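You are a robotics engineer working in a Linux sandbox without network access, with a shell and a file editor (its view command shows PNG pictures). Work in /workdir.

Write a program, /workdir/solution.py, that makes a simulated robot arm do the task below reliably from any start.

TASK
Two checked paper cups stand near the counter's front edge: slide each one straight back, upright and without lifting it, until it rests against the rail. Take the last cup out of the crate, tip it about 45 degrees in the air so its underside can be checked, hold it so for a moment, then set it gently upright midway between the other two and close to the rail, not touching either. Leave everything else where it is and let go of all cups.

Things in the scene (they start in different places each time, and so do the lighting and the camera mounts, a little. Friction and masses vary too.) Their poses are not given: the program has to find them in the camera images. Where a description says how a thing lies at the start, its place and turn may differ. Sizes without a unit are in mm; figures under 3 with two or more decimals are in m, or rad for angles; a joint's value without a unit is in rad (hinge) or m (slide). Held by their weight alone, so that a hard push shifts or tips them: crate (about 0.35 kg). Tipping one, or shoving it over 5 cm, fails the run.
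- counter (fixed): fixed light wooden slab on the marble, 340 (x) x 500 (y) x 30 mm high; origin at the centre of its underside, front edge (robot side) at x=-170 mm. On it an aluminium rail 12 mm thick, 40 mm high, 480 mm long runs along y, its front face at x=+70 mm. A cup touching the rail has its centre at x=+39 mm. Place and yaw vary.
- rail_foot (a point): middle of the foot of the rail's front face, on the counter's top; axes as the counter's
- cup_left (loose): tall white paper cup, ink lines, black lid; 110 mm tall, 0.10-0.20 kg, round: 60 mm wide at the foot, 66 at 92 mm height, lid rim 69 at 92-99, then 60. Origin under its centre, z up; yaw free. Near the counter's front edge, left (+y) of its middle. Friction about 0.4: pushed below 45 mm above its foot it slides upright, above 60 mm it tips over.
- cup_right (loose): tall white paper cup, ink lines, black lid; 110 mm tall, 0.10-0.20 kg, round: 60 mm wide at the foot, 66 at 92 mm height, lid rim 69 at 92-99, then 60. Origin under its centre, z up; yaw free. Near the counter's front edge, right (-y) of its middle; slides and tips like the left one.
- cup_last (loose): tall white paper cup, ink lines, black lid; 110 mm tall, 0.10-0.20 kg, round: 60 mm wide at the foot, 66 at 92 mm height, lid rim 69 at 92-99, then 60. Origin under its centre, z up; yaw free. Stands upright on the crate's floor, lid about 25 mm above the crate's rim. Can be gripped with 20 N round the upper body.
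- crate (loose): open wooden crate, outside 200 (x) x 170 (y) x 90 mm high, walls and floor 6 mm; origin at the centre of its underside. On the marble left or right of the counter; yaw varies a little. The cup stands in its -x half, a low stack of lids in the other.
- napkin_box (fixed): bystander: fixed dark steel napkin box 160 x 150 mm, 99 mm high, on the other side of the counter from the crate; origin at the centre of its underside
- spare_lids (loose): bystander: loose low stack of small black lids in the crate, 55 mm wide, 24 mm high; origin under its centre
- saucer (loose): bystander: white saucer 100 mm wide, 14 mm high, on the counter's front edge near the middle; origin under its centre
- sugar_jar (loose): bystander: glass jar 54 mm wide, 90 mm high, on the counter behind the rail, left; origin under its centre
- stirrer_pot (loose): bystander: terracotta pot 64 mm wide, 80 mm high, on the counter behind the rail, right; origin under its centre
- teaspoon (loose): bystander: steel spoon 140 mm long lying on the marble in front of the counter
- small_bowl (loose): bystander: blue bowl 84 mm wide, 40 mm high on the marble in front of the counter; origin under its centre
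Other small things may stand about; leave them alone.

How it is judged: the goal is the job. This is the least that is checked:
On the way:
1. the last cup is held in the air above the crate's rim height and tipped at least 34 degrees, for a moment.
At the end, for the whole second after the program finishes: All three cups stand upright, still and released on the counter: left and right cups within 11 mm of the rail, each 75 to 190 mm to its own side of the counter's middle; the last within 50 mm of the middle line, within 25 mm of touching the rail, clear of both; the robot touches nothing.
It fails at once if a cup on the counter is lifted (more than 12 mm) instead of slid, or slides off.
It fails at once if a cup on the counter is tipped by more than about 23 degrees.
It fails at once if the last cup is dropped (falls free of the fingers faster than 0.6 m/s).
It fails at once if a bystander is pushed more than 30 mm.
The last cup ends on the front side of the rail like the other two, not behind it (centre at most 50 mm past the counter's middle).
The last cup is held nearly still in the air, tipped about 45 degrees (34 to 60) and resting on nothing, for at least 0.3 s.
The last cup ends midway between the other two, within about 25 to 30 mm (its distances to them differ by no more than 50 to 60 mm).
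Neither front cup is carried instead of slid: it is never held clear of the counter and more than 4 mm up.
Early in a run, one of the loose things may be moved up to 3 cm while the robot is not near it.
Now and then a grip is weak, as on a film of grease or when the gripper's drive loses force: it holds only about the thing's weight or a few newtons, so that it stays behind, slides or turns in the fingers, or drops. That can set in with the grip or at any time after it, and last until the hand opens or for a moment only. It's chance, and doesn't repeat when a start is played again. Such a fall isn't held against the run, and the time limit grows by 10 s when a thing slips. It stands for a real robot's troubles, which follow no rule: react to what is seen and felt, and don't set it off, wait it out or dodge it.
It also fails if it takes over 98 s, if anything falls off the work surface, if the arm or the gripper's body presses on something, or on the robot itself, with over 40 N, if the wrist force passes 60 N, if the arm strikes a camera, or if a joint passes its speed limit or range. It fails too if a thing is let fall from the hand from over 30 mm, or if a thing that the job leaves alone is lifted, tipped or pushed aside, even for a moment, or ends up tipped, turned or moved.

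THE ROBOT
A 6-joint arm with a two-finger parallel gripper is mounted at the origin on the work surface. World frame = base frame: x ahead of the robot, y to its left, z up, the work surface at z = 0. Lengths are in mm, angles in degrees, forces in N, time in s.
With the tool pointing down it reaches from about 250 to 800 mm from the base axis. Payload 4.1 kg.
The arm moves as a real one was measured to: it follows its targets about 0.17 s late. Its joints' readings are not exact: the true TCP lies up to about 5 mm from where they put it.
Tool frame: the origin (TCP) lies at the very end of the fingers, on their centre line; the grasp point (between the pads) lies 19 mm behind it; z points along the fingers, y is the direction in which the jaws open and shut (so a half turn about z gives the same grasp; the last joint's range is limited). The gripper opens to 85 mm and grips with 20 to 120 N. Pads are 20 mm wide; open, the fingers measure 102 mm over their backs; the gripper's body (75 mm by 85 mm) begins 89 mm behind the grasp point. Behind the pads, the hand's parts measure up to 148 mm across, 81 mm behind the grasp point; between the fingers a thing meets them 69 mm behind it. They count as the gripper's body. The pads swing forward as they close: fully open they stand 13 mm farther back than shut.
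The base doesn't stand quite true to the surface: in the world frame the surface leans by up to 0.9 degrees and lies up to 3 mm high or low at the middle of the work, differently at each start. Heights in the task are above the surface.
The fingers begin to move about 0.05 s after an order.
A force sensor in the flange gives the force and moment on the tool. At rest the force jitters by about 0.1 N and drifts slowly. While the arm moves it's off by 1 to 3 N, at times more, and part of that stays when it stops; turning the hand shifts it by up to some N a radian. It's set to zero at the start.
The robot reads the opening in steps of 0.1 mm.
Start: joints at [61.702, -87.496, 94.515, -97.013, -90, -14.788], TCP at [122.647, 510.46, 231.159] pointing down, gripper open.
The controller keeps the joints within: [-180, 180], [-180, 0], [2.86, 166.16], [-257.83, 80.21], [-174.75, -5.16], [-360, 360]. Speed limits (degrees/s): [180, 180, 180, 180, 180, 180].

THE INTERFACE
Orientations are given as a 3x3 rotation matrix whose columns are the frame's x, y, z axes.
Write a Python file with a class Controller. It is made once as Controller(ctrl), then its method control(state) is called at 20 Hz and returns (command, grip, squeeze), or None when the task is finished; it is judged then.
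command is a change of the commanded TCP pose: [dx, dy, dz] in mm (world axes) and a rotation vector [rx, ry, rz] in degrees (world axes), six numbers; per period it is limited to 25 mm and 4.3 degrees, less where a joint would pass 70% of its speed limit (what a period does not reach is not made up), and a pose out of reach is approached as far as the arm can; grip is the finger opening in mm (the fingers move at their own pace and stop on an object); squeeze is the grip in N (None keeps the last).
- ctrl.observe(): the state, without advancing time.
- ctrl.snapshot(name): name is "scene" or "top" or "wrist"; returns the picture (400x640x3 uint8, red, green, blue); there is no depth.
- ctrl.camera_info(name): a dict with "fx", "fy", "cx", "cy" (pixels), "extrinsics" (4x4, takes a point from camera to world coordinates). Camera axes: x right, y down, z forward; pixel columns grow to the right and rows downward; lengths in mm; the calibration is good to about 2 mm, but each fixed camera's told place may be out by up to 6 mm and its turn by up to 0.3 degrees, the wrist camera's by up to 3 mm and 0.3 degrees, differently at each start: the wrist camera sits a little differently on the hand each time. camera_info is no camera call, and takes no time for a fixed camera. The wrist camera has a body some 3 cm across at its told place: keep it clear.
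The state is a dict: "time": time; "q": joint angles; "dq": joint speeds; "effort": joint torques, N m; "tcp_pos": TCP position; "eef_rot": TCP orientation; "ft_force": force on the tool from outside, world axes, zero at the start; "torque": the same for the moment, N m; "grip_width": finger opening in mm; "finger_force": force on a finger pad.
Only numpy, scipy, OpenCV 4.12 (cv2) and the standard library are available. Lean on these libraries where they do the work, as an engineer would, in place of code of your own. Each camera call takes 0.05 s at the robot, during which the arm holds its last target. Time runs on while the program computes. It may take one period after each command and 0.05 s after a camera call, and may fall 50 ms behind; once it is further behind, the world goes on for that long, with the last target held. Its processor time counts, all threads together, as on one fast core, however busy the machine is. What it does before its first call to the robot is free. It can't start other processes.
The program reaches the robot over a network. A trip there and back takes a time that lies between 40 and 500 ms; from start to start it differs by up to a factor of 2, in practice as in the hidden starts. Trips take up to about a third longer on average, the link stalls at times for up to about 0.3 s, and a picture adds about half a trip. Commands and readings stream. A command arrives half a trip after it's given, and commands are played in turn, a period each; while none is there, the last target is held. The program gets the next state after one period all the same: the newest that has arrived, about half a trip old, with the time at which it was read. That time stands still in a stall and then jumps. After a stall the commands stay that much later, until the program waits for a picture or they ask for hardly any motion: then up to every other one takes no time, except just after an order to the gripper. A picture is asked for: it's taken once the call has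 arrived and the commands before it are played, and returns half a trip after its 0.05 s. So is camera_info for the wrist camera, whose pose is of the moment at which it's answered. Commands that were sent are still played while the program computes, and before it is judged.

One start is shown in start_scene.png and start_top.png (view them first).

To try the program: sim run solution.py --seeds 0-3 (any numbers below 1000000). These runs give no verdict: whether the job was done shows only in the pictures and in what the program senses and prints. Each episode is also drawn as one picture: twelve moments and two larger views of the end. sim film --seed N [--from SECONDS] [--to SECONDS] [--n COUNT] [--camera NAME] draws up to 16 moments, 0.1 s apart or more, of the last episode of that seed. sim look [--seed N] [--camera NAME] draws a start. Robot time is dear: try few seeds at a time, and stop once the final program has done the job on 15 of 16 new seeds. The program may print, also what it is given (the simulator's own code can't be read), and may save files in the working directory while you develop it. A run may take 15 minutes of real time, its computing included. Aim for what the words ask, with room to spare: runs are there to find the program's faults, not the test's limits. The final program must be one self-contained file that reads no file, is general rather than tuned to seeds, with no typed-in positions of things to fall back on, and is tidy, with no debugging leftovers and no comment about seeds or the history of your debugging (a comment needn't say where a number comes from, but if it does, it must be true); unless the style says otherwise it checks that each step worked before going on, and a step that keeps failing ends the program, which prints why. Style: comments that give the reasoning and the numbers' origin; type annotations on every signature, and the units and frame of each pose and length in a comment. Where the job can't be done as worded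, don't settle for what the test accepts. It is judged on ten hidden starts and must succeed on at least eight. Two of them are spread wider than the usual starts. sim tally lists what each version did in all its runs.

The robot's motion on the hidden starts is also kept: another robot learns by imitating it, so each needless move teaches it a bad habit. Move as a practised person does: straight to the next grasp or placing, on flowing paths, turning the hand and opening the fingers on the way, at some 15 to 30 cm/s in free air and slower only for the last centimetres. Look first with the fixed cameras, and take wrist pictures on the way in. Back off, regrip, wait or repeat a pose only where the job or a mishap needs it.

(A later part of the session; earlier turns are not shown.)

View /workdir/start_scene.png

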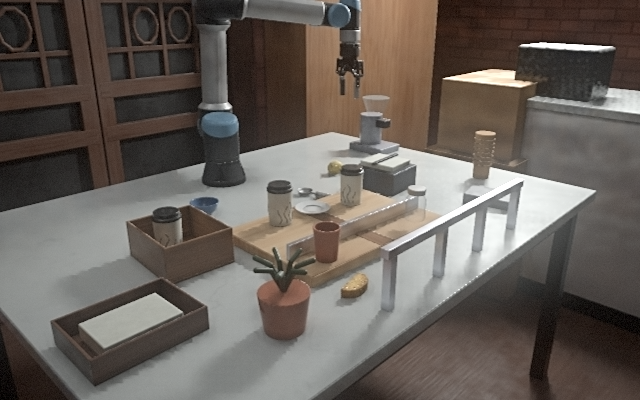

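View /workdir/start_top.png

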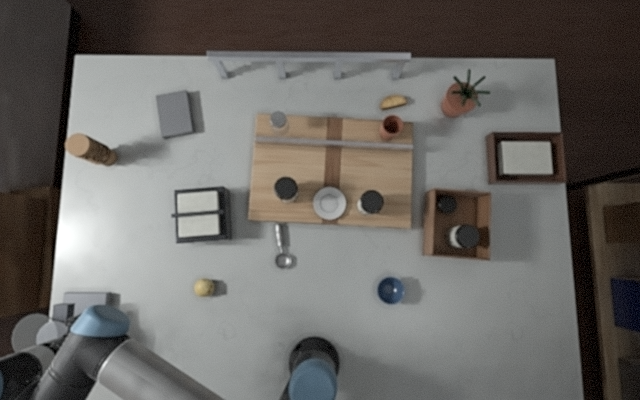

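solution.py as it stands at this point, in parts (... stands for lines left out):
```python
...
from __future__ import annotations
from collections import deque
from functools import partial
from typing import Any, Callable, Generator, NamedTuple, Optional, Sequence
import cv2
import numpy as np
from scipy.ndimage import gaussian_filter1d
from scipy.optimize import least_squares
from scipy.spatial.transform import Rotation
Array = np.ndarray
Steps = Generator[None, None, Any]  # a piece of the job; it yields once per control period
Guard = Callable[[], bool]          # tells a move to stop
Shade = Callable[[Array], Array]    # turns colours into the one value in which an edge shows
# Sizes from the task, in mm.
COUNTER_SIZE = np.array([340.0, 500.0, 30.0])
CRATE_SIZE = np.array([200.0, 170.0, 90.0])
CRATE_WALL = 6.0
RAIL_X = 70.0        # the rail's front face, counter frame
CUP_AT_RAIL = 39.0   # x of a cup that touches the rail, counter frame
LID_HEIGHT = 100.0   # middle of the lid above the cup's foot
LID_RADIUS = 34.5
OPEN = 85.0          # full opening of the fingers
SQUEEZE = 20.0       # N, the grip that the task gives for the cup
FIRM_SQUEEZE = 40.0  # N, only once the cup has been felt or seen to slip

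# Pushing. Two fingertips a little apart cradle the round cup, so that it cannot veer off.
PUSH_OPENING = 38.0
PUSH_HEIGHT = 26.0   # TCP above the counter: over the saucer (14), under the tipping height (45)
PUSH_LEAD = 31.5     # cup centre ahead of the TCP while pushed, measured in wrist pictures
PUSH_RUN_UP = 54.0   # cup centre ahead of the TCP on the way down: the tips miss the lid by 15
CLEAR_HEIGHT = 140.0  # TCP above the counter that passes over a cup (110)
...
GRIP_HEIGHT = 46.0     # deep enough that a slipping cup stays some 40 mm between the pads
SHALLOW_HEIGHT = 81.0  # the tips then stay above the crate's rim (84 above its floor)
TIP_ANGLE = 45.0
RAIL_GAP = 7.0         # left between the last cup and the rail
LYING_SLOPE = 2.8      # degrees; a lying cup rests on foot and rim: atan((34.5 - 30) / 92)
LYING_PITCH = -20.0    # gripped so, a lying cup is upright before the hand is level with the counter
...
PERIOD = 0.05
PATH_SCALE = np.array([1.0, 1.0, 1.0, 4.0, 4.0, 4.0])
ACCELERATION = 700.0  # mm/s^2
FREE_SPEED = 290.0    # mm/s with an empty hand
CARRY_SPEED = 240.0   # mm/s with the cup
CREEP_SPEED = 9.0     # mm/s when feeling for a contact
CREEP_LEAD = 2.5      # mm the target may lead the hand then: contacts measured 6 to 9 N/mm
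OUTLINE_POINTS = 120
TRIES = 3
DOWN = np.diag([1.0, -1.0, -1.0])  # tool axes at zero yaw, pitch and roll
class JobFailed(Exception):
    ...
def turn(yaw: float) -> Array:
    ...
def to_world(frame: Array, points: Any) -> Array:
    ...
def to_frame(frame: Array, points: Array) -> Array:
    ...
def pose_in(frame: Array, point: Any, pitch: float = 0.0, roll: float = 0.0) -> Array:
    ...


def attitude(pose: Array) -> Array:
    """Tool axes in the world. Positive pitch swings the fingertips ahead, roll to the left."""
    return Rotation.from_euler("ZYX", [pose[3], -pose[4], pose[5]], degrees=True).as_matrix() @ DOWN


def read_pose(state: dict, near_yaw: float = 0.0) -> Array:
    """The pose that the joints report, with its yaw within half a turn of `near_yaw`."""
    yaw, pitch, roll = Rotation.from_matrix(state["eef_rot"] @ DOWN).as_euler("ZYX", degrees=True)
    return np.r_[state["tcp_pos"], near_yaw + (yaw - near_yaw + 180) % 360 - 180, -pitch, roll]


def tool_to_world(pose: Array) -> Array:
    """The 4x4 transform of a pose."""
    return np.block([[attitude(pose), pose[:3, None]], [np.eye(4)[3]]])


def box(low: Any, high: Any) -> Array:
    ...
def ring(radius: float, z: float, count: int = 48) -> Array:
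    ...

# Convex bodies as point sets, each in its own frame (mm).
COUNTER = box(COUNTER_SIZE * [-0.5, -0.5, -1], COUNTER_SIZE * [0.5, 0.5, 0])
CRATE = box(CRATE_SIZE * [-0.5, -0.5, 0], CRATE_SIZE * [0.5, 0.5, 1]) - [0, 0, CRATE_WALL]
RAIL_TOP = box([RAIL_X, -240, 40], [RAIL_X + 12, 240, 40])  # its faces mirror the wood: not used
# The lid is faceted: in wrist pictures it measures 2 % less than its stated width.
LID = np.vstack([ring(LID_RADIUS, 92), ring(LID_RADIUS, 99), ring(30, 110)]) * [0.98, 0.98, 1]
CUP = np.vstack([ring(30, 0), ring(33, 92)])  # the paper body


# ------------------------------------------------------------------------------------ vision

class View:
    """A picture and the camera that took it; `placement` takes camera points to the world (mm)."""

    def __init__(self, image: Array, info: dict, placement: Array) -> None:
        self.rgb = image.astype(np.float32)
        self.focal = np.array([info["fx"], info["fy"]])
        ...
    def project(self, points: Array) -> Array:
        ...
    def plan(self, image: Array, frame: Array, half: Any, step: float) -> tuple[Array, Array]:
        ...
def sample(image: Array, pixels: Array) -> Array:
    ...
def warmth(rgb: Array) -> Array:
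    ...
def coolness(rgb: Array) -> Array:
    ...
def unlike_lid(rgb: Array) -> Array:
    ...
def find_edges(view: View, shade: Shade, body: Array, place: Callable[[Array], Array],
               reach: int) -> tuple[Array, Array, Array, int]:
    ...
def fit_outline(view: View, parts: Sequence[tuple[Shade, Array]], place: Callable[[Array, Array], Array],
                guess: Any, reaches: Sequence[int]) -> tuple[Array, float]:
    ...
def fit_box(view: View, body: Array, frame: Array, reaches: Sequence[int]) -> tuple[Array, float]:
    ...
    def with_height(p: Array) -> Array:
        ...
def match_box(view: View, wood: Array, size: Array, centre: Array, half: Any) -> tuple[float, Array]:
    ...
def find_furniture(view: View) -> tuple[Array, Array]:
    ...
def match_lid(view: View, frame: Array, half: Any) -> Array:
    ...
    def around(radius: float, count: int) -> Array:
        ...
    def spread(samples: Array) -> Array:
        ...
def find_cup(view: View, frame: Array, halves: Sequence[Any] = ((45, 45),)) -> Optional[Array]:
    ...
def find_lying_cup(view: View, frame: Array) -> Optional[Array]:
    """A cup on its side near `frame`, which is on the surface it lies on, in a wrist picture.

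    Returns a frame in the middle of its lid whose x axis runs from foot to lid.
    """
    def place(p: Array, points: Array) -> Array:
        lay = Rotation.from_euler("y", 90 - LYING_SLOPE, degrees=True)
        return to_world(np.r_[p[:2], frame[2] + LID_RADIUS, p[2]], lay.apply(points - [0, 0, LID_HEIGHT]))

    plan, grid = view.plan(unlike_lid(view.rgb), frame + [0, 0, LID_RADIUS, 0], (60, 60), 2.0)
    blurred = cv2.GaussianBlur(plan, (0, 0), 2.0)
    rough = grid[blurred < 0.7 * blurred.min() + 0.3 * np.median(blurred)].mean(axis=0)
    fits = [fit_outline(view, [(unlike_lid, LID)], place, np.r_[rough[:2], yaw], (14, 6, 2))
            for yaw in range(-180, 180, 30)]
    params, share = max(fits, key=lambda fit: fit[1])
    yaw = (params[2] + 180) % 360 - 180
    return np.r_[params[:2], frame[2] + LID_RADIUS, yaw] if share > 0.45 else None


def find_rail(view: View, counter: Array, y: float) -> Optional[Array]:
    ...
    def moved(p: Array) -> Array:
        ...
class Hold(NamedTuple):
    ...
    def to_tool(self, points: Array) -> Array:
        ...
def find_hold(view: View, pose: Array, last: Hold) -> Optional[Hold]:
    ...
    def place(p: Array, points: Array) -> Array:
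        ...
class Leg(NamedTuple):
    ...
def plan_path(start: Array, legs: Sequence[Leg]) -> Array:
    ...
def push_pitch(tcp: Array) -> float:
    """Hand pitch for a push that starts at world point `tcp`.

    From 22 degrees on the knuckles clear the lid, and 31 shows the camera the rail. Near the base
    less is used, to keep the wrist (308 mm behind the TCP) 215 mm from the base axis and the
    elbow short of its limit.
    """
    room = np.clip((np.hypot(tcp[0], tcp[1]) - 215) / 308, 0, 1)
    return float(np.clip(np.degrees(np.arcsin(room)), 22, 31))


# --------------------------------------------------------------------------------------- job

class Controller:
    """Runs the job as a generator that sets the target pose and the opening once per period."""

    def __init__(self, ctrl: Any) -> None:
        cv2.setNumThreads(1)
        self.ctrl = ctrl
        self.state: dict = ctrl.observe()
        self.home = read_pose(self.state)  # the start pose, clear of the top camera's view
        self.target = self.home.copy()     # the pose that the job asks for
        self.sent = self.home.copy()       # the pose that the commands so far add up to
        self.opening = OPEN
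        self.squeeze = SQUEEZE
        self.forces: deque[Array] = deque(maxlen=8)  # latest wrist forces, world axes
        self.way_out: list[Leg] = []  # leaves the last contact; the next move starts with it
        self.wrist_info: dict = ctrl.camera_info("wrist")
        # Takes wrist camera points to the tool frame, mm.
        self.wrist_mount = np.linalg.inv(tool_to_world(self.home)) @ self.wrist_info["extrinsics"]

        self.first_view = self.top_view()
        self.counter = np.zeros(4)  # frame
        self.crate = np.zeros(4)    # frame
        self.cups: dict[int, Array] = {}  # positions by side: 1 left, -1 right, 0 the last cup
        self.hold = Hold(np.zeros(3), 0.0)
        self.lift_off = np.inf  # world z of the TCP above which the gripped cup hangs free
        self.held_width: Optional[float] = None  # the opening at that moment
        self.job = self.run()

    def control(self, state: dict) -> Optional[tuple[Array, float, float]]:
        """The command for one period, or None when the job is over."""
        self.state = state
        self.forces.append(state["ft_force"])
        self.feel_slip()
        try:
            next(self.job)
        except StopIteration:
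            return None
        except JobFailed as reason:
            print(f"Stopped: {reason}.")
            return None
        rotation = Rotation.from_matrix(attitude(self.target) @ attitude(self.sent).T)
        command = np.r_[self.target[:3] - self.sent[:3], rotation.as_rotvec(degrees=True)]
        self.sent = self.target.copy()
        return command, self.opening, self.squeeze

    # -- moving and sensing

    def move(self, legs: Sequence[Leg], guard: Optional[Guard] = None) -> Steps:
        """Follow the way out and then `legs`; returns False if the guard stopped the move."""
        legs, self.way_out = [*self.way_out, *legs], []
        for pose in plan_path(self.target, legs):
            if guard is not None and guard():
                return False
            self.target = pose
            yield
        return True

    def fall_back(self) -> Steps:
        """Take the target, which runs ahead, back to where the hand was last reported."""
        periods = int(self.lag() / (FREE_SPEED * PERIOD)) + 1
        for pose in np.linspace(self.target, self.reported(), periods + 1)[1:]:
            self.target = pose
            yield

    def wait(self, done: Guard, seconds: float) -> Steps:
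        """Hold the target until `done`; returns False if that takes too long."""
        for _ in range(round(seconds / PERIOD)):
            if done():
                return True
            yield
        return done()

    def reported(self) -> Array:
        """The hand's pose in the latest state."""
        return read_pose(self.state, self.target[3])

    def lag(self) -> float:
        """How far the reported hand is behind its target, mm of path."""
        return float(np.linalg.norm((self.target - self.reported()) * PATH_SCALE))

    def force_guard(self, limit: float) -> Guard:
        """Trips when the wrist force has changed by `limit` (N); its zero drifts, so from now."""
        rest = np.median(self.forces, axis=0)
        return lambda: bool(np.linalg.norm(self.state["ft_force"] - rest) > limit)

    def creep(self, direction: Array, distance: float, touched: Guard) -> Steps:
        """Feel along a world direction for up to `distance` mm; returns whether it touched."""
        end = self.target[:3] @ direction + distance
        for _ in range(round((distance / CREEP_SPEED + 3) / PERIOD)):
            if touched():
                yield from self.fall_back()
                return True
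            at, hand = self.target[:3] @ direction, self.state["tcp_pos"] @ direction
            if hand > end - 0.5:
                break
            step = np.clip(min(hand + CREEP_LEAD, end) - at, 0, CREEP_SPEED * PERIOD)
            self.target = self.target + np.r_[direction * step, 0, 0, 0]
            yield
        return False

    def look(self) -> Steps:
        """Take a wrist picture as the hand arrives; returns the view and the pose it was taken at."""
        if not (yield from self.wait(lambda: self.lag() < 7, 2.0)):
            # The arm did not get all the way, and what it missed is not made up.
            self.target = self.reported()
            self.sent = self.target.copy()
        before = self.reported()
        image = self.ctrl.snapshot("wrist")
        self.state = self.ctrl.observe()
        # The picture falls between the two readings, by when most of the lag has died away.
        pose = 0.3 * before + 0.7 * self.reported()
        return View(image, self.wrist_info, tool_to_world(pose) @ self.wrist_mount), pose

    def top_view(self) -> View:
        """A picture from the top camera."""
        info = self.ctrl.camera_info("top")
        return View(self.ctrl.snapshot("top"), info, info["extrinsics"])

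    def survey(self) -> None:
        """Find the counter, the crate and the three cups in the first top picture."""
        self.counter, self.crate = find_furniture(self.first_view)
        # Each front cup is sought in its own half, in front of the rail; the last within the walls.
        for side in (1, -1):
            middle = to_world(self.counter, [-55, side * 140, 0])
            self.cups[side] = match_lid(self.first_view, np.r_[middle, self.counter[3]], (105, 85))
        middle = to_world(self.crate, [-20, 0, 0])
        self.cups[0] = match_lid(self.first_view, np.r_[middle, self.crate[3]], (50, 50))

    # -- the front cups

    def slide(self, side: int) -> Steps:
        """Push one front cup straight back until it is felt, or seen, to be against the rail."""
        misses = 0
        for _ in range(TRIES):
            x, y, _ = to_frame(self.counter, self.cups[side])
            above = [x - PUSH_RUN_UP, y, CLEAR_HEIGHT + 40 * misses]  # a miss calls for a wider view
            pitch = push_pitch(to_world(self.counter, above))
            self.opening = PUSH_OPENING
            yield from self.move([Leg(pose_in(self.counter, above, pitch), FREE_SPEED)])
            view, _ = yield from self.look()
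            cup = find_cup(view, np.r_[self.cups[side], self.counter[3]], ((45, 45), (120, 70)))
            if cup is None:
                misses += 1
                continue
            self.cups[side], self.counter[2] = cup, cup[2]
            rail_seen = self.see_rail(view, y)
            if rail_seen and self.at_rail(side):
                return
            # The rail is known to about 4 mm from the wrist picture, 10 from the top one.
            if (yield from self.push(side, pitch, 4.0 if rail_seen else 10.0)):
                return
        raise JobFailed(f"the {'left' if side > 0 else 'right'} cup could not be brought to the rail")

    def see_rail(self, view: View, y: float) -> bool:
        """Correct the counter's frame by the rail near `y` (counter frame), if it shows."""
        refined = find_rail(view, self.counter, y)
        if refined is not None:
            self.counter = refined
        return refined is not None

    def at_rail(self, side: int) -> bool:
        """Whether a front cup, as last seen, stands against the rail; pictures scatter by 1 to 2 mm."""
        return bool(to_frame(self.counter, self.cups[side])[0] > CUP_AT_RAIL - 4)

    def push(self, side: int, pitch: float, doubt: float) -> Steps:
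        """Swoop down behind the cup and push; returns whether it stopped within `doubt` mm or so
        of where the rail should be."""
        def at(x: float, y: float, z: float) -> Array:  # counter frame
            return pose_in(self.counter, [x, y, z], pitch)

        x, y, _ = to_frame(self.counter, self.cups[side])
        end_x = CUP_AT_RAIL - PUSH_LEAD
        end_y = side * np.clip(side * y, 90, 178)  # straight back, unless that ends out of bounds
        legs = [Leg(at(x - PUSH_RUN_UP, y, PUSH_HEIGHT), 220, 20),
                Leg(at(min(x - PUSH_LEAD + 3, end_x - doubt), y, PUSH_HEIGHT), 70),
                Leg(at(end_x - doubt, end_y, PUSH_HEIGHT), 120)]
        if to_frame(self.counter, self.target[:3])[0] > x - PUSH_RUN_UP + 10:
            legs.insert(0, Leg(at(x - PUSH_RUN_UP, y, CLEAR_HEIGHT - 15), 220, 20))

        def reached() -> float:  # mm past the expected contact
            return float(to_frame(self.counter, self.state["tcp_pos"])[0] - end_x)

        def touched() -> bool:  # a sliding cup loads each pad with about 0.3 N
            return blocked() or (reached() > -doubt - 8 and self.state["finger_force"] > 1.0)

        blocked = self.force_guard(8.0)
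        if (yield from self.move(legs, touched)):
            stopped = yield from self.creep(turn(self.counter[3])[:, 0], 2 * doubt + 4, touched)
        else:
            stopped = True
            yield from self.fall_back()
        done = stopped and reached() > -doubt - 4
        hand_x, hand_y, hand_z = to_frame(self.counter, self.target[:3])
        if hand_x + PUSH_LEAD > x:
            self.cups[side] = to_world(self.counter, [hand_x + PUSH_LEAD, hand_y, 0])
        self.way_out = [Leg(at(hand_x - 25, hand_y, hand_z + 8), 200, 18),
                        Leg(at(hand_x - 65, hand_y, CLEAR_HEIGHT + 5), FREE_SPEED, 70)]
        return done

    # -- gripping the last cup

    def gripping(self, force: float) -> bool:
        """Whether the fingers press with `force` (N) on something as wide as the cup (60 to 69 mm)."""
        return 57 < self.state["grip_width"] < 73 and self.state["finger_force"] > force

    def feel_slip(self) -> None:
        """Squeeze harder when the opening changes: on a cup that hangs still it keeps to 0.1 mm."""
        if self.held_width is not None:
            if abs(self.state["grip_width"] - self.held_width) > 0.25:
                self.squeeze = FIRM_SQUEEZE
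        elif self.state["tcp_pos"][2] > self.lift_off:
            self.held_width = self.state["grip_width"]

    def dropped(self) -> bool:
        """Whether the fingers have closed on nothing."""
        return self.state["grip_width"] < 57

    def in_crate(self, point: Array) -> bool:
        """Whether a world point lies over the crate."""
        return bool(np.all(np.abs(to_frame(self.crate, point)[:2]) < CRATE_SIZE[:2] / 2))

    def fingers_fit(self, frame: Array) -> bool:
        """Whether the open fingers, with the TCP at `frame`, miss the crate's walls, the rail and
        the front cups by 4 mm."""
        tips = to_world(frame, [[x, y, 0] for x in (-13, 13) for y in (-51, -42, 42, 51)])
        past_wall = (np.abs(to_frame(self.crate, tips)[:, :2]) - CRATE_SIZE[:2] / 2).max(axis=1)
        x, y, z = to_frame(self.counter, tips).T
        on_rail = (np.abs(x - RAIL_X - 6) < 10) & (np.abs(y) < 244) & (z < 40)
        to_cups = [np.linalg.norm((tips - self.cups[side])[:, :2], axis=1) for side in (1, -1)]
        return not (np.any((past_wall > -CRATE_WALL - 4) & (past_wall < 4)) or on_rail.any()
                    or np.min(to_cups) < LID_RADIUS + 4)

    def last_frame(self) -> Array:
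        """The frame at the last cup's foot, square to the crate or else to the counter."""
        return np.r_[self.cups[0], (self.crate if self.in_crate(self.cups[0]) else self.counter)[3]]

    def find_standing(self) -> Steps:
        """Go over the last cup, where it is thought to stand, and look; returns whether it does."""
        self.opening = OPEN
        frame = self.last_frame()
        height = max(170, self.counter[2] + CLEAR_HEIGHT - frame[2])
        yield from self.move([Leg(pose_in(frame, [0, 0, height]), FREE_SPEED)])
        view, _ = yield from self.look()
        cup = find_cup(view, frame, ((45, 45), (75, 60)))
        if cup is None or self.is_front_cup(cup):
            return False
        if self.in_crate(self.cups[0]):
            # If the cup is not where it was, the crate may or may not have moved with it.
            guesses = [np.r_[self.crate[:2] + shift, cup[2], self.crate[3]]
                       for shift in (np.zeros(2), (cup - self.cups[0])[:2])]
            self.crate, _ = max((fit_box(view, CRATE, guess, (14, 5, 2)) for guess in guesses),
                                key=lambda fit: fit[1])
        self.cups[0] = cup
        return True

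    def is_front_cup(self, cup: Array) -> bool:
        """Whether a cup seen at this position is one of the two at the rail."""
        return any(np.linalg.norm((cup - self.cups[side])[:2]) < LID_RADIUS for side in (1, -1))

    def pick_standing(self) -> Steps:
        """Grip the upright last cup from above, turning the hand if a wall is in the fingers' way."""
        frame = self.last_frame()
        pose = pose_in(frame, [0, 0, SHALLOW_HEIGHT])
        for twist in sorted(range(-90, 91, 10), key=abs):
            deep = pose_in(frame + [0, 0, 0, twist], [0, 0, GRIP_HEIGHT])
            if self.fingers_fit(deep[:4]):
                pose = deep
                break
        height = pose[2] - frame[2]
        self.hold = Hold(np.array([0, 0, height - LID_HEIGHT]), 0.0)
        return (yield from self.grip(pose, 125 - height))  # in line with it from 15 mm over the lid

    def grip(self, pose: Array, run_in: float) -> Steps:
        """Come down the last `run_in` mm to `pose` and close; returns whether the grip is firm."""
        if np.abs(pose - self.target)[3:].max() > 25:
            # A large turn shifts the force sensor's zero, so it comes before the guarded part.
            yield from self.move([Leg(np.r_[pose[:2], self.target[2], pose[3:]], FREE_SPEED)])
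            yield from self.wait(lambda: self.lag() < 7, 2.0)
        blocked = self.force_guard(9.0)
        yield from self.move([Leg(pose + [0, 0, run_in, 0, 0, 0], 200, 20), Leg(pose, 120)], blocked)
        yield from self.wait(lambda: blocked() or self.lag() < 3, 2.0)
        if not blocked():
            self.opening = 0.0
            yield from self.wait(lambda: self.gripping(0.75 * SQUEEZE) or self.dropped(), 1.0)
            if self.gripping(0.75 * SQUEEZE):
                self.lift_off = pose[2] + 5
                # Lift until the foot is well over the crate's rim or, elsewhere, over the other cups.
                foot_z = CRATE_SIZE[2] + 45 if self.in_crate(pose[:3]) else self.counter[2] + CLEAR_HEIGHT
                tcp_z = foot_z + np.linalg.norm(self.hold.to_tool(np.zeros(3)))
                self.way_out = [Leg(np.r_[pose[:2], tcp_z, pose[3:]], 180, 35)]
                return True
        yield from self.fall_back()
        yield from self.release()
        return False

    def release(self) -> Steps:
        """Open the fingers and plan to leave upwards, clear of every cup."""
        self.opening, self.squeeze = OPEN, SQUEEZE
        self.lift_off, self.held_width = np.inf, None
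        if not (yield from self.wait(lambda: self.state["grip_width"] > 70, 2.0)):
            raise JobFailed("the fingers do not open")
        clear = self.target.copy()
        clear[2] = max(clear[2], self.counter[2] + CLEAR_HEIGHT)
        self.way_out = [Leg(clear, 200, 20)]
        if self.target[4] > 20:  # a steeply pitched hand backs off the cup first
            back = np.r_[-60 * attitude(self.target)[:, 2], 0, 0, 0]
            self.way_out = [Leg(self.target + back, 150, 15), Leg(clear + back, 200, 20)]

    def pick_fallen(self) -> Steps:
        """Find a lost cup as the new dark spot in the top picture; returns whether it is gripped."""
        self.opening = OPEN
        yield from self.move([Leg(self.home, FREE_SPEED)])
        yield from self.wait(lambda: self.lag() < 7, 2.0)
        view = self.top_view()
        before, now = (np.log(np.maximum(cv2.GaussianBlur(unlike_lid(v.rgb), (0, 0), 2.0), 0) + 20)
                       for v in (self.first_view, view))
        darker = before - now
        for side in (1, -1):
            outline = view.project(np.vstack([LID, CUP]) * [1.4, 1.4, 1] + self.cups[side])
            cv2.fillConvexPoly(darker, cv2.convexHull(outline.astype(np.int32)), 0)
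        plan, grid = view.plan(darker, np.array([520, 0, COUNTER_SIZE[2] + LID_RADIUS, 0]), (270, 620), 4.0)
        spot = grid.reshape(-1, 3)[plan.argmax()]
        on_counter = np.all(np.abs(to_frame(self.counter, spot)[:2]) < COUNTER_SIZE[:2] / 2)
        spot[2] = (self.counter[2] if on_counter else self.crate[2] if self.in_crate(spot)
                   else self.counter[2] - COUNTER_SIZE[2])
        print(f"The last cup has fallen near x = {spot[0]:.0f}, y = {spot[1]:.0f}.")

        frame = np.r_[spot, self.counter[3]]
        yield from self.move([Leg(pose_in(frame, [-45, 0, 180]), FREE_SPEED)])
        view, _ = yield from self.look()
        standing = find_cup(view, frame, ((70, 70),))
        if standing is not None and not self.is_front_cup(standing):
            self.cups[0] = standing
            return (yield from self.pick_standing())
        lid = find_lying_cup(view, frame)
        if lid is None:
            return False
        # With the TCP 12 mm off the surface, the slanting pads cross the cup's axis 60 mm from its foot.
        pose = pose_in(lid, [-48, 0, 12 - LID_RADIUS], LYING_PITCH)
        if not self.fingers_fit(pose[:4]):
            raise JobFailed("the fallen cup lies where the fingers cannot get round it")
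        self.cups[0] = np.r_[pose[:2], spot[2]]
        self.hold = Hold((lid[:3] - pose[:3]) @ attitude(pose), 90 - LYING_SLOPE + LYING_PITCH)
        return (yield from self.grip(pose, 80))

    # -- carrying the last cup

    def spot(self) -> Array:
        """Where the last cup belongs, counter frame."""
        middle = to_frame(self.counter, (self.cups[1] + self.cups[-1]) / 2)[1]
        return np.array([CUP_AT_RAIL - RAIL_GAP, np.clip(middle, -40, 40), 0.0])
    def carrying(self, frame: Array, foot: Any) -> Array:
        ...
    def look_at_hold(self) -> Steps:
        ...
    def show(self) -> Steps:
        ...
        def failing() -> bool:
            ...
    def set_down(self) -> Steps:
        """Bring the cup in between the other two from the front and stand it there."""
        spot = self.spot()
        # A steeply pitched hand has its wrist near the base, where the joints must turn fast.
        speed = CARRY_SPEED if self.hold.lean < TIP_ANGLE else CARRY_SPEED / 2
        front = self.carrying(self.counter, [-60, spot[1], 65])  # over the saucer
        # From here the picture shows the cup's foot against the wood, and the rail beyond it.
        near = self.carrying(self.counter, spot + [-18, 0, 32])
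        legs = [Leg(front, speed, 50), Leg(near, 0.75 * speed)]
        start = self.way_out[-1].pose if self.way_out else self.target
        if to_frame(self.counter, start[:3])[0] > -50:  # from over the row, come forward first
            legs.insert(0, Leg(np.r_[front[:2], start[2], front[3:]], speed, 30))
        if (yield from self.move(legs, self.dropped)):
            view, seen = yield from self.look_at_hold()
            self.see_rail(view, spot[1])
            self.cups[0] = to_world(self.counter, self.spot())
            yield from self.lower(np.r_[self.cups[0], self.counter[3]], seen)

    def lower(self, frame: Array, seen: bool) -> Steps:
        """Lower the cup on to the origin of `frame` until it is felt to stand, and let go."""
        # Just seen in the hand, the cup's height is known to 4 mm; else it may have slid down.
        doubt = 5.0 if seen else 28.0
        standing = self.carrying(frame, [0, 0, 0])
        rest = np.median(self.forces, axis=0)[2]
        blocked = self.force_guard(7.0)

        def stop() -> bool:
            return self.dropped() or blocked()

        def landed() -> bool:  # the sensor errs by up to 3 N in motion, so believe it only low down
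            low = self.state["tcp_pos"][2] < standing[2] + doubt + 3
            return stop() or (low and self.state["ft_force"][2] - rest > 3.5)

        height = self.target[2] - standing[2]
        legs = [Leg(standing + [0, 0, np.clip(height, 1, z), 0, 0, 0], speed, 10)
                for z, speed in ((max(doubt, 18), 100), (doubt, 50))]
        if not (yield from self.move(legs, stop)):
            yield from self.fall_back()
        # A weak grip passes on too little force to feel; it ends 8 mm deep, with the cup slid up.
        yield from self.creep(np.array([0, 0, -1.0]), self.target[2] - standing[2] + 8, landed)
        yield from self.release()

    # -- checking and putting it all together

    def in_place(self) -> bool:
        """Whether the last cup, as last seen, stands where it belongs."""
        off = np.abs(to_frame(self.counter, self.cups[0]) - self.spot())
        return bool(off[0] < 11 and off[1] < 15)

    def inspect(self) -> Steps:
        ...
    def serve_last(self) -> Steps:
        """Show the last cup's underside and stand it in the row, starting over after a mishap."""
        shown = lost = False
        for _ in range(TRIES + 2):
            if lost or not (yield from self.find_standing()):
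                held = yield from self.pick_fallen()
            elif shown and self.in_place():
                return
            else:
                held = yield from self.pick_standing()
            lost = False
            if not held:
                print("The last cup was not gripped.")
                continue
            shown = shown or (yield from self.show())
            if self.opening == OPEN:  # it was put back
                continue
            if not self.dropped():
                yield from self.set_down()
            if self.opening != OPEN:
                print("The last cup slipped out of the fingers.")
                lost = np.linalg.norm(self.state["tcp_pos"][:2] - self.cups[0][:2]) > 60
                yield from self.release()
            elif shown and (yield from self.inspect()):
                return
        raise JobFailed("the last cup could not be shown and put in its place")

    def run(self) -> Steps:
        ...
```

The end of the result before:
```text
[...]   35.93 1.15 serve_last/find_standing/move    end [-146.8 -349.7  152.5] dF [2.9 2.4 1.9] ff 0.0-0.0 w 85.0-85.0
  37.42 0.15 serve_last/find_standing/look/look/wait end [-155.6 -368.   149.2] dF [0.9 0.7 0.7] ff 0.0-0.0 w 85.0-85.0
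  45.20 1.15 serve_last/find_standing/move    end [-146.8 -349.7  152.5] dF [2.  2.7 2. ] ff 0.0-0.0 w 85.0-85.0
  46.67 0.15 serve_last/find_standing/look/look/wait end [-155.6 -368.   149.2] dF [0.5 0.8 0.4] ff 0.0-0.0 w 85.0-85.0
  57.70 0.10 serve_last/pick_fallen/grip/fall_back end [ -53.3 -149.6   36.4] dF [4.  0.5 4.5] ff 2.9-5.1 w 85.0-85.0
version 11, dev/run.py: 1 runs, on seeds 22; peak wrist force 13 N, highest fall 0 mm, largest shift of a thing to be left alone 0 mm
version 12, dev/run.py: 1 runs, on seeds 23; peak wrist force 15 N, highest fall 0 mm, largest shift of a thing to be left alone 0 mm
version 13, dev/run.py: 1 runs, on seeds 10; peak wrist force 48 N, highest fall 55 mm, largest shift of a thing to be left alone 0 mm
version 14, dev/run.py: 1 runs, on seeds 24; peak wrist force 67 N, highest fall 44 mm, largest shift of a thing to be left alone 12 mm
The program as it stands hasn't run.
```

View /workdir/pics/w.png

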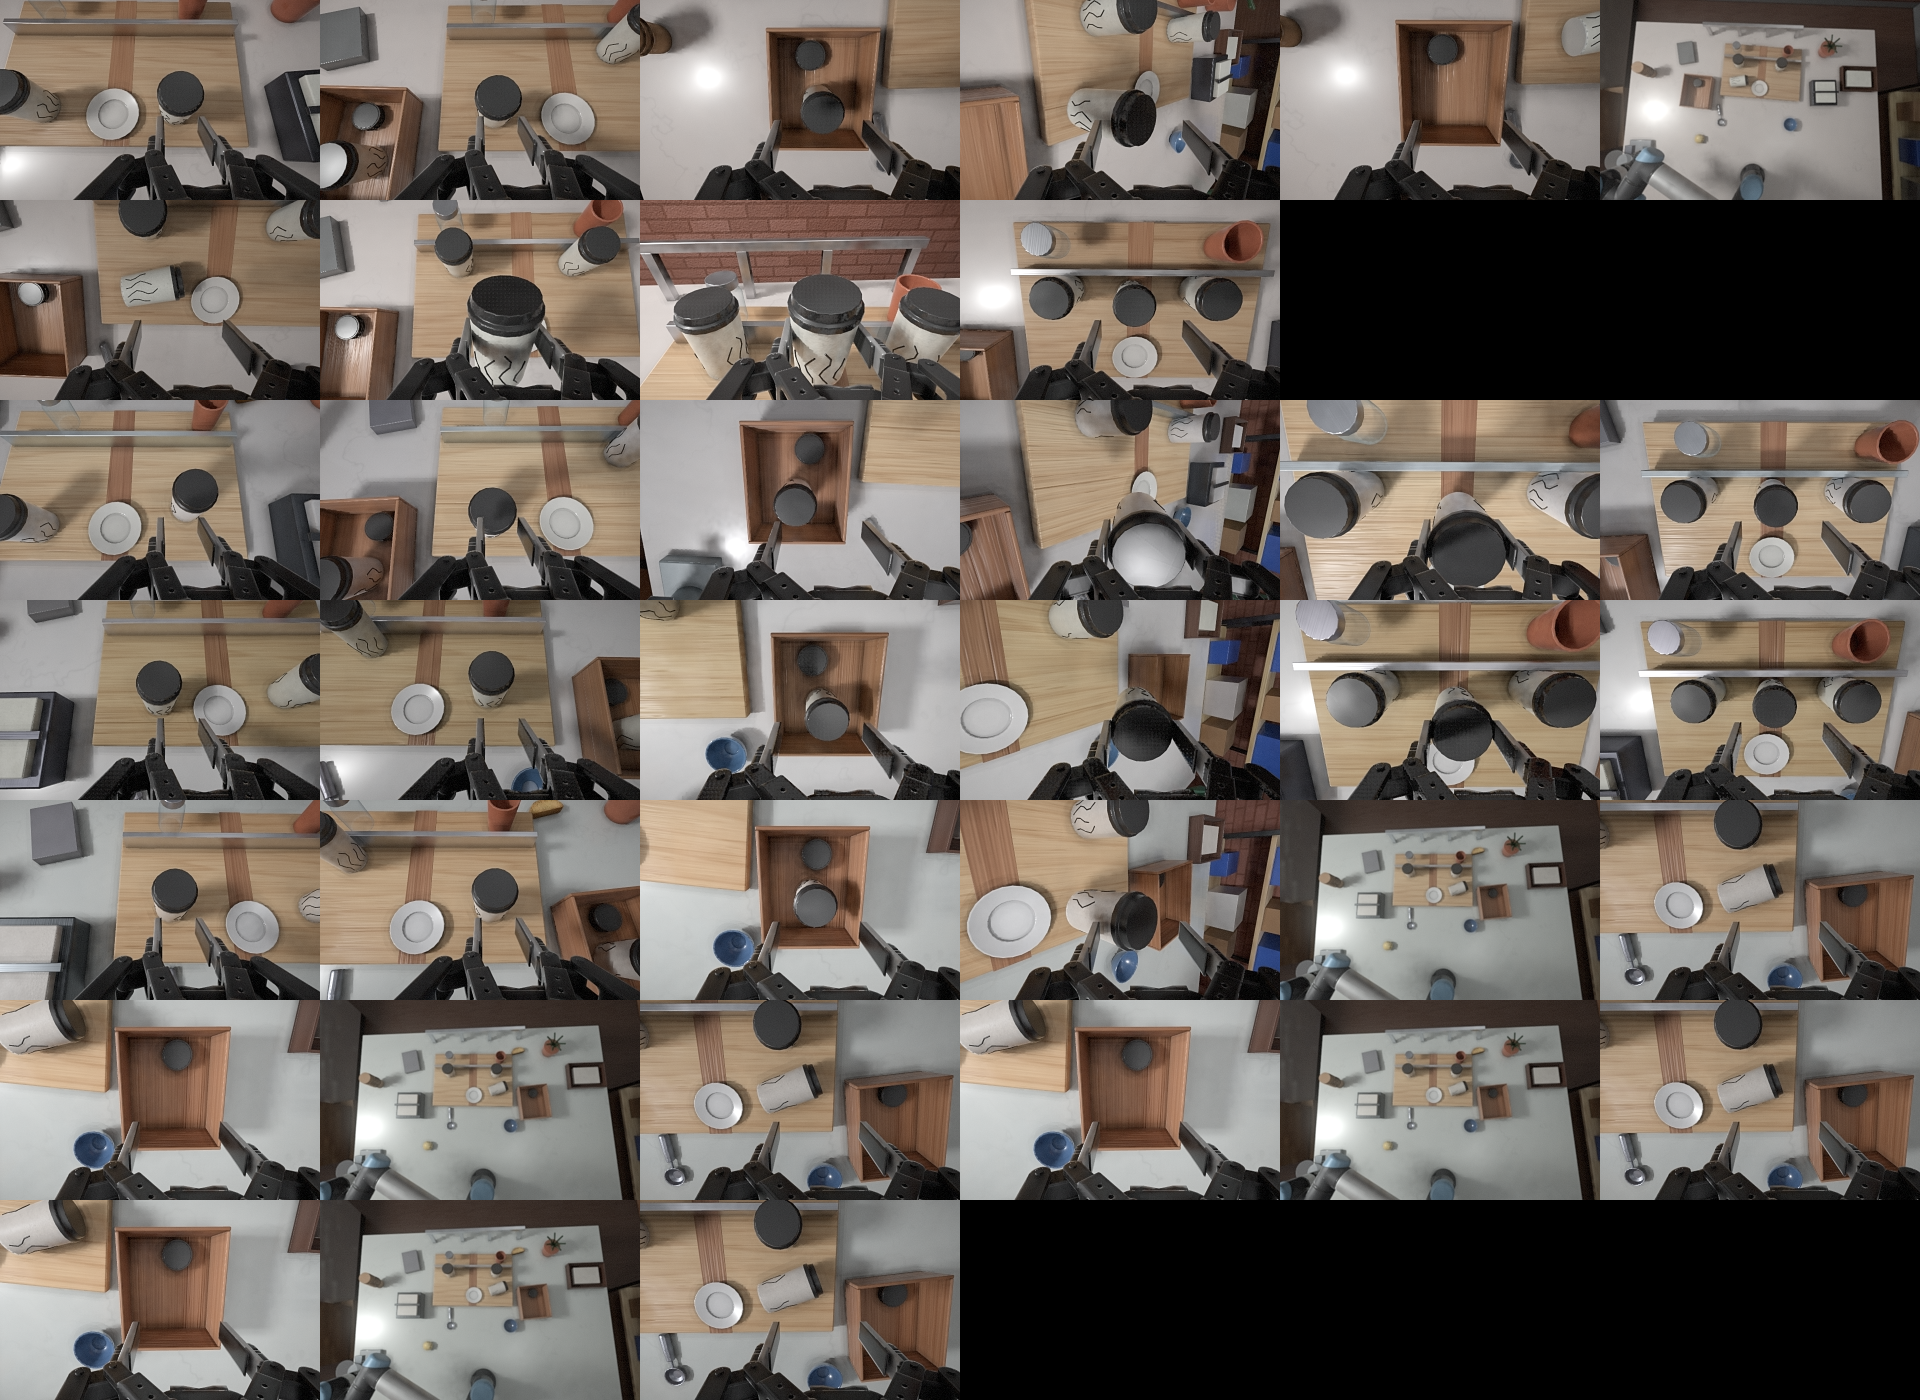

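```bash
cd /workdir; sim film --seed 24 --from 18.9 --to 20 --n 8; sim film --seed 24 --from 18.9 --to 20 --n 8 --camera wrist; cat > dev/l.py <<'E'
import pickle,glob,sys,numpy as np,cv2
sys.path.insert(0,'.');import solution as S;from solution import *
np.set_printoptions(precision=2,suppress=True,linewidth=200)
log,pics,ev=pickle.load(open('runs/r1799219034.31.pkl','rb'))
for e in ev:
    if 26<e[0]<27: print(e)
E
python3 dev/l.py; ls -t pics | head -3
```

```text
picture: /workdir/pics/part_1_24.png
picture: /workdir/pics/part_2_24.png
(26.62, 'fit_outline', '(array([654.8, -95.7,  25. ]), 1.0)')
(26.62, 'fit_outline', '(array([ 579. , -119.1, -165. ]), 0.26)')
(26.62, 'fit_outline', '(array([ 579.7, -121.2, -165.1]), 0.26)')
(26.62, 'fit_outline', '(array([ 212.3,   76.4, -130. ]), 0.0)')
(26.62, 'fit_outline', '(array([ 559.6, -138.8,  -76. ]), 0.26)')
(26.62, 'fit_outline', '(array([ 584.2, -141.2,  -73.8]), 0.44)')
(26.62, 'fit_outline', '(array([ 589. , -139.8,  -74.4]), 0.4)')
(26.62, 'fit_outline', '(array([ 580.3, -135. ,   12.7]), 0.26)')
(26.62, 'fit_outline', '(array([ 580.5, -134. ,   14.2]), 0.32)')
(26.62, 'fit_outline', '(array([416.5, -39.8,  39.3]), 0.28)')
(26.62, 'fit_outline', '(array([ 591.6, -140.6,  104.5]), 0.23)')
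(26.62, 'fit_outline', '(array([ 588.7, -137.2,  112.5]), 0.32)')
(26.62, 'fit_outline', '(array([ 590.4, -140.9,  104.5]), 0.26)')
(26.62, 'find_lying_cup', 'None')
part_2_24.png
part_1_24.png
w.png
```

View /workdir/pics/part_1_24.png

View /workdir/pics/part_2_24.png

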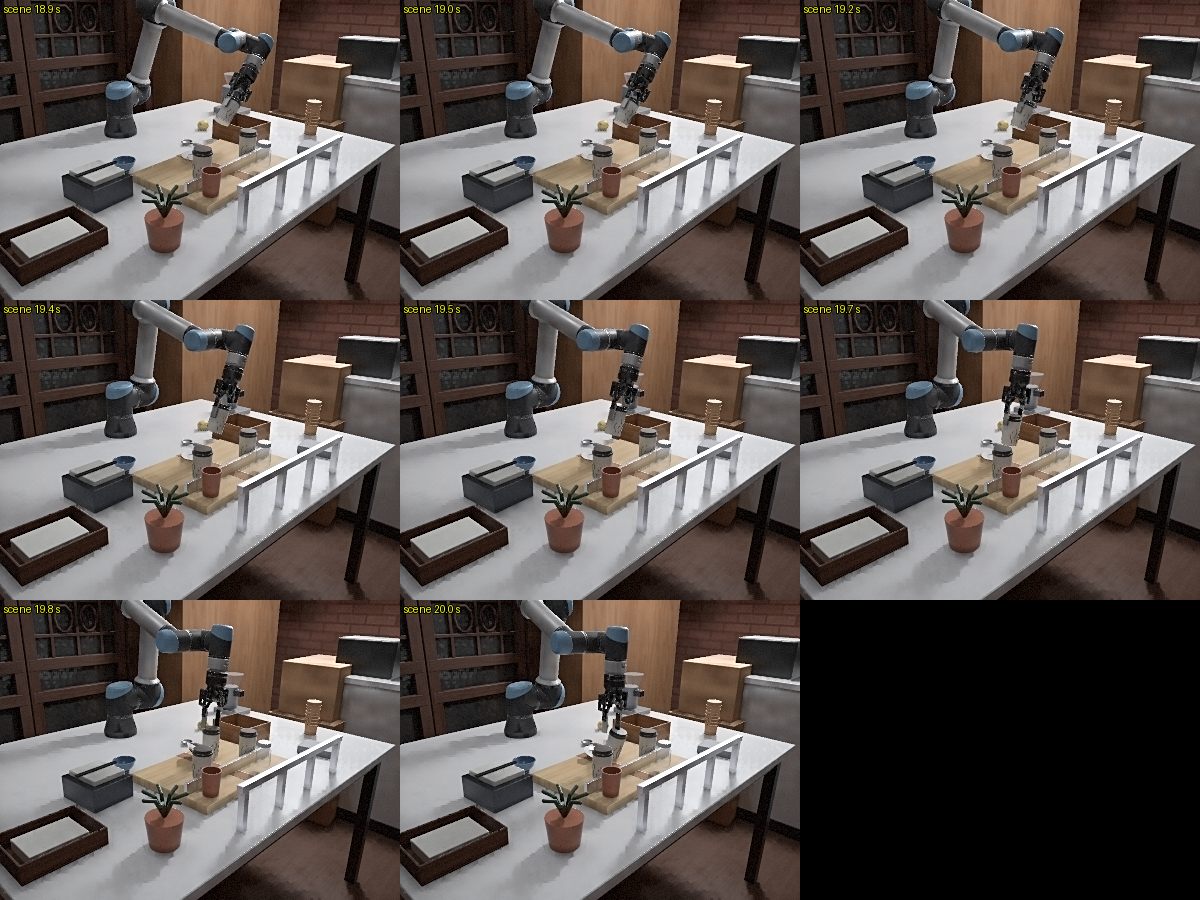

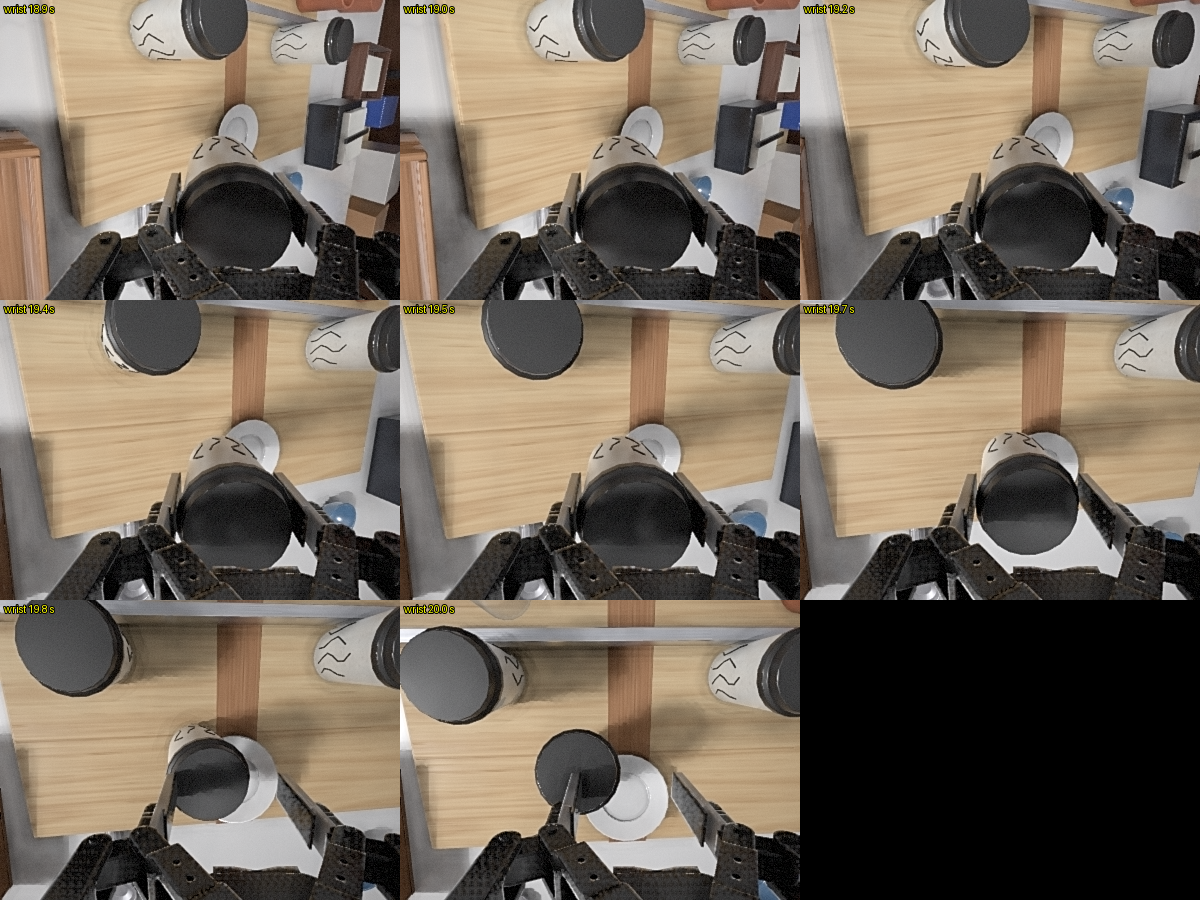

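```bash
cd /workdir; python3 - <<'E'
s=open('solution.py').read()
def sub(a,b,new):
    global s
    i=s.index(a);j=s.index(b,i) if b else len(s);s=s[:i]+new+s[j:]
def rep(a,b):
    global s
    assert s.count(a)==1,a
    s=s.replace(a,b)
rep("LID_RADIUS = 34.5\n","LID_RADIUS = 34.5\nCUP_HEIGHT = 110.0\n")
rep("  # the paper body\n","""  # the paper body
# The open fingers' tips, backs and knuckles, tool frame; between the given sizes by estimate.
HAND = np.vstack([box([-x, -y, z], [x, y, z]) for x, y, z in
                  ((13, 42, -8), (13, 51, -8), (13, 51, -35), (20, 62, -70), (20, 74, -100))])
""")
sub('    plan, grid = view.plan(unlike_lid(view.rgb), frame + [0, 0, LID_RADIUS','    yaw = (params[2]','''    # From above the lid is a dark bar across the cup: take the dark patch nearest to the middle.
    plan, grid = view.plan(unlike_lid(view.rgb), frame + [0, 0, LID_RADIUS, 0], (80, 80), 2.0)
    plan = cv2.GaussianBlur(plan, (0, 0), 1.5)
    count, labels = cv2.connectedComponents((plan < 0.7 * plan.min() + 0.3 * np.median(plan)).astype(np.uint8))
    patches = [grid[labels == k][:, :2] for k in range(1, count) if np.sum(labels == k) > 100]
    if not patches:
        return None
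    bar = min(patches, key=lambda patch: np.linalg.norm(patch.mean(axis=0) - frame[:2]))
    across = np.linalg.eigh(np.cov(bar.T))[1][:, 0]
    heading = np.degrees(np.arctan2(across[1], across[0]))
    visible = LID[(LID[:, 2] > LID_HEIGHT) | (LID[:, 0] <= 0)]  # the body hides the rim's lower half
    fits = [fit_outline(view, [(unlike_lid, visible), (warmth, CUP)], place,
                        np.r_[bar.mean(axis=0), heading + twist], (10, 6, 3, 2))
            for twist in (0, -12, 12, 180, 168, 192)]
    params, share = max(fits, key=lambda fit: fit[1])
''')
rep("yaw] if share > 0.45 else None","yaw] if share > 0.2 else None")
sub('def read_pose(','def tool_to_world','''def pose_of(point: Array, axes: Array, near_yaw: float) -> Array:
    """The pose with the TCP at `point` and these tool axes; its yaw is the one nearest `near_yaw`."""
    yaw, pitch, roll = Rotation.from_matrix(axes @ DOWN).as_euler("ZYX", degrees=True)
    return np.r_[point, near_yaw + (yaw - near_yaw + 180) % 360 - 180, -pitch, roll]


''')
rep('self.home = read_pose(self.state)  # the start pose, clear of the top camera\'s view','''# The start pose, which is clear of the top camera's view.
        self.home = pose_of(self.state["tcp_pos"], self.state["eef_rot"], 0.0)''')
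rep('self.target = self.home.copy()     #','self.target = self.home.copy()  #')
rep('self.sent = self.home.copy()       #','self.sent = self.home.copy()    #')
rep('return read_pose(self.state, self.target[3])','return pose_of(self.state["tcp_pos"], self.state["eef_rot"], self.target[3])')
sub('    def fingers_fit(','    def last_frame','''    def hand_fits(self, pose: Array) -> bool:
        """Whether the open hand at `pose` misses the crate's walls, the rail and the front cups by 4 mm."""
        hand = HAND @ attitude(pose).T + pose[:3]
        in_crate = to_frame(self.crate, hand)
        past_wall = (np.abs(in_crate[:, :2]) - CRATE_SIZE[:2] / 2).max(axis=1)
        on_wall = (past_wall > -CRATE_WALL - 4) & (past_wall < 4) & (in_crate[:, 2] < CRATE_SIZE[2] - 2)
        x, y, z = to_frame(self.counter, hand).T
        on_rail = (np.abs(x - RAIL_X - 6) < 10) & (np.abs(y) < 244) & (z < 44)
        to_cups = np.min([np.linalg.norm((hand - self.cups[side])[:, :2], axis=1) for side in (1, -1)], axis=0)
        return not np.any(on_wall | on_rail | ((to_cups < LID_RADIUS + 4) & (z < CUP_HEIGHT + 4)))

''')
rep('self.fingers_fit(deep[:4])','self.hand_fits(deep)')
sub('        if lid is None:\n','    # -- carrying','''        return lid is not None and (yield from self.pick_lying(lid))

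    def pick_lying(self, lid: Array) -> Steps:
        """Grip a cup lying along the x axis of the frame `lid`, leaning away from what is beside it."""
        for lean in (0, 10, -10, 20, -20):
            around = turn(lid[3]) @ Rotation.from_euler("x", lean, degrees=True).as_matrix()
            # With the TCP 18 mm below the cup's axis, the slanting pads cross it 60 mm from the foot.
            pose = pose_of(lid[:3] + around @ [-46, 0, -18],
                           around @ attitude(np.array([0, 0, 0, 0, LYING_PITCH, 0])), lid[3])
            if self.hand_fits(pose):
                self.cups[0] = np.r_[pose[:2], lid[2] - LID_RADIUS]
                self.hold = Hold((lid[:3] - pose[:3]) @ attitude(pose), 90 - LYING_SLOPE + LYING_PITCH)
                return (yield from self.grip(pose, 80))
        raise JobFailed("the fallen cup lies where the fingers cannot get round it")

''')
rep('''        """Come down the last `run_in` mm to `pose` and close; returns whether the grip is firm."""
''','''        """Come down the last `run_in` mm to `pose` and close; returns whether the grip is firm."""
        # A hand that leans aside comes in along that lean, so that the cup passes between the fingers.
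        jaws = attitude(pose)[:, 1]
        above = pose + np.r_[run_in * ([0, 0, 1] - jaws[2] * jaws), 0, 0, 0]
''')
rep("Leg(np.r_[pose[:2], self.target[2], pose[3:]], FREE_SPEED)","Leg(np.r_[above[:2], self.target[2], above[3:]], FREE_SPEED)")
rep("Leg(pose + [0, 0, run_in, 0, 0, 0], 200, 20), Leg(pose, 120)","Leg(above, 200, 20), Leg(pose, 120)")
sub("        front = self.carrying(","        start = self.way_out[-1].pose if",'''        # At this height the fingers would pass over the cup, not into it, should it slip out and stand.
        height = CUP_HEIGHT + 14 - GRIP_HEIGHT
        front = self.carrying(self.counter, [-60, spot[1], height + 6])
        legs = [Leg(front, speed, 50), Leg(self.carrying(self.counter, spot + [0, 0, height]), speed)]
''')
sub("        height = self.target[2] - standing[2]\n","        yield from self.release()\n\n    # -- checking",'''        height = self.target[2] - standing[2]
        legs = [Leg(standing + [0, 0, np.clip(height, 1, z), 0, 0, 0], speed, 10)
                for z, speed in ((doubt + 12, 120), (doubt, 50))]
        arrived = yield from self.move(legs, stop)
        if self.dropped():
            self.opening = OPEN  # at once, so that the fingers do not come down on its lid
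        if not arrived:
            yield from self.fall_back()
        if self.opening != OPEN:
            # A weak grip passes on too little force to feel; it ends 8 mm deep, with the cup slid up.
            yield from self.creep(np.array([0, 0, -1.0]), self.target[2] - standing[2] + 8, landed)
''')
rep('''            if lost or not (yield from self.find_standing()):
                held''','''            lost = lost or not (yield from self.find_standing())
            if lost:
                held''')
rep('''            lost = False
            if not held:
                print("The last cup was not gripped.")
                continue
''','''            if not held:
                print("The last cup was not gripped.")
                continue
            lost = False
''')
open('solution.py','w').write(s)
E
cat > dev/l.py <<'E'
import pickle,glob,sys,numpy as np,cv2
sys.path.insert(0,'.');import solution as S;from solution import *
np.set_printoptions(precision=2,suppress=True,linewidth=200)
fo=S.fit_outline
for lidonly in (0,1):
  def spy(v,parts,*a):
    r=fo(v,parts[:1] if lidonly else parts,*a);print('     ',*r);return r
  S.fit_outline=spy
  for f,spot in (('r1799218736.02',(556,56)),('r1799218742.10',(604,60)),('r1799219034.31',(580,-148))):
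    log,pics,ev=pickle.load(open(f'runs/{f}.pkl','rb'))
    k=[k for k,p in enumerate(pics) if p[0]=='top'][1]+1;i=pics[k][3]
    print(find_lying_cup(View(pics[k][1],i,i['extrinsics']),np.r_[spot,i['counter'][2:]]))
E
python3 dev/l.py
```

```text
      [537.79  59.34 -82.27] 0.8166666666666667
      [537.79  59.34 -82.27] 0.8125
      [537.78  59.34 -82.28] 0.8125
      [533.76  57.14 100.37] 0.175
      [536.65  56.99  84.3 ] 0.17916666666666667
      [541.8   61.1   98.29] 0.21666666666666667
[537.79  59.34  64.   -82.27]
      [583.34  53.89 -81.21] 0.7875
      [583.34  53.89 -81.21] 0.7833333333333333
      [583.35  53.89 -81.21] 0.7833333333333333
      [584.21  55.43  98.53] 0.23333333333333334
      [583.95  55.4   98.44] 0.22916666666666666
      [584.12  55.41  98.56] 0.23333333333333334
[583.34  53.89  63.05 -81.21]
      [ 563.7  -147.22  -71.6 ] 0.7875
      [ 563.7  -147.22  -71.6 ] 0.7875
      [ 563.7  -147.22  -71.6 ] 0.7916666666666666
      [ 560.58 -149.07  109.65] 0.2625
      [ 560.57 -149.07  109.65] 0.2625
      [ 566.47 -145.53  108.4 ] 0.22916666666666666
[ 563.7  -147.22   59.58  -71.6 ]
      [537.98  59.45 -82.4 ] 0.8416666666666667
      [537.97  59.45 -82.4 ] 0.8416666666666667
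      [537.97  59.45 -82.41] 0.8416666666666667
      [533.9   56.77  99.29] 0.35
      [534.03  56.56  98.53] 0.425
      [541.82  61.1   98.28] 0.425
[537.98  59.45  64.   -82.4 ]
      [583.76  54.01 -81.54] 0.8583333333333333
      [583.72  54.   -81.54] 0.8666666666666667
      [583.76  54.01 -81.54] 0.8583333333333333
      [583.    55.25  98.12] 0.43333333333333335
      [582.82  55.25  98.03] 0.4083333333333333
      [582.87  55.25  98.01] 0.4166666666666667
[583.72  54.    63.05 -81.54]
      [ 564.47 -147.14  -71.88] 0.8666666666666667
      [ 564.47 -147.14  -71.88] 0.8666666666666667
      [ 564.47 -147.14  -71.88] 0.8666666666666667
      [ 567.25 -145.3   109.  ] 0.425
      [ 560.77 -148.95  109.68] 0.45
      [ 567.07 -145.36  108.95] 0.43333333333333335
[ 564.47 -147.14   59.58  -71.88]
```

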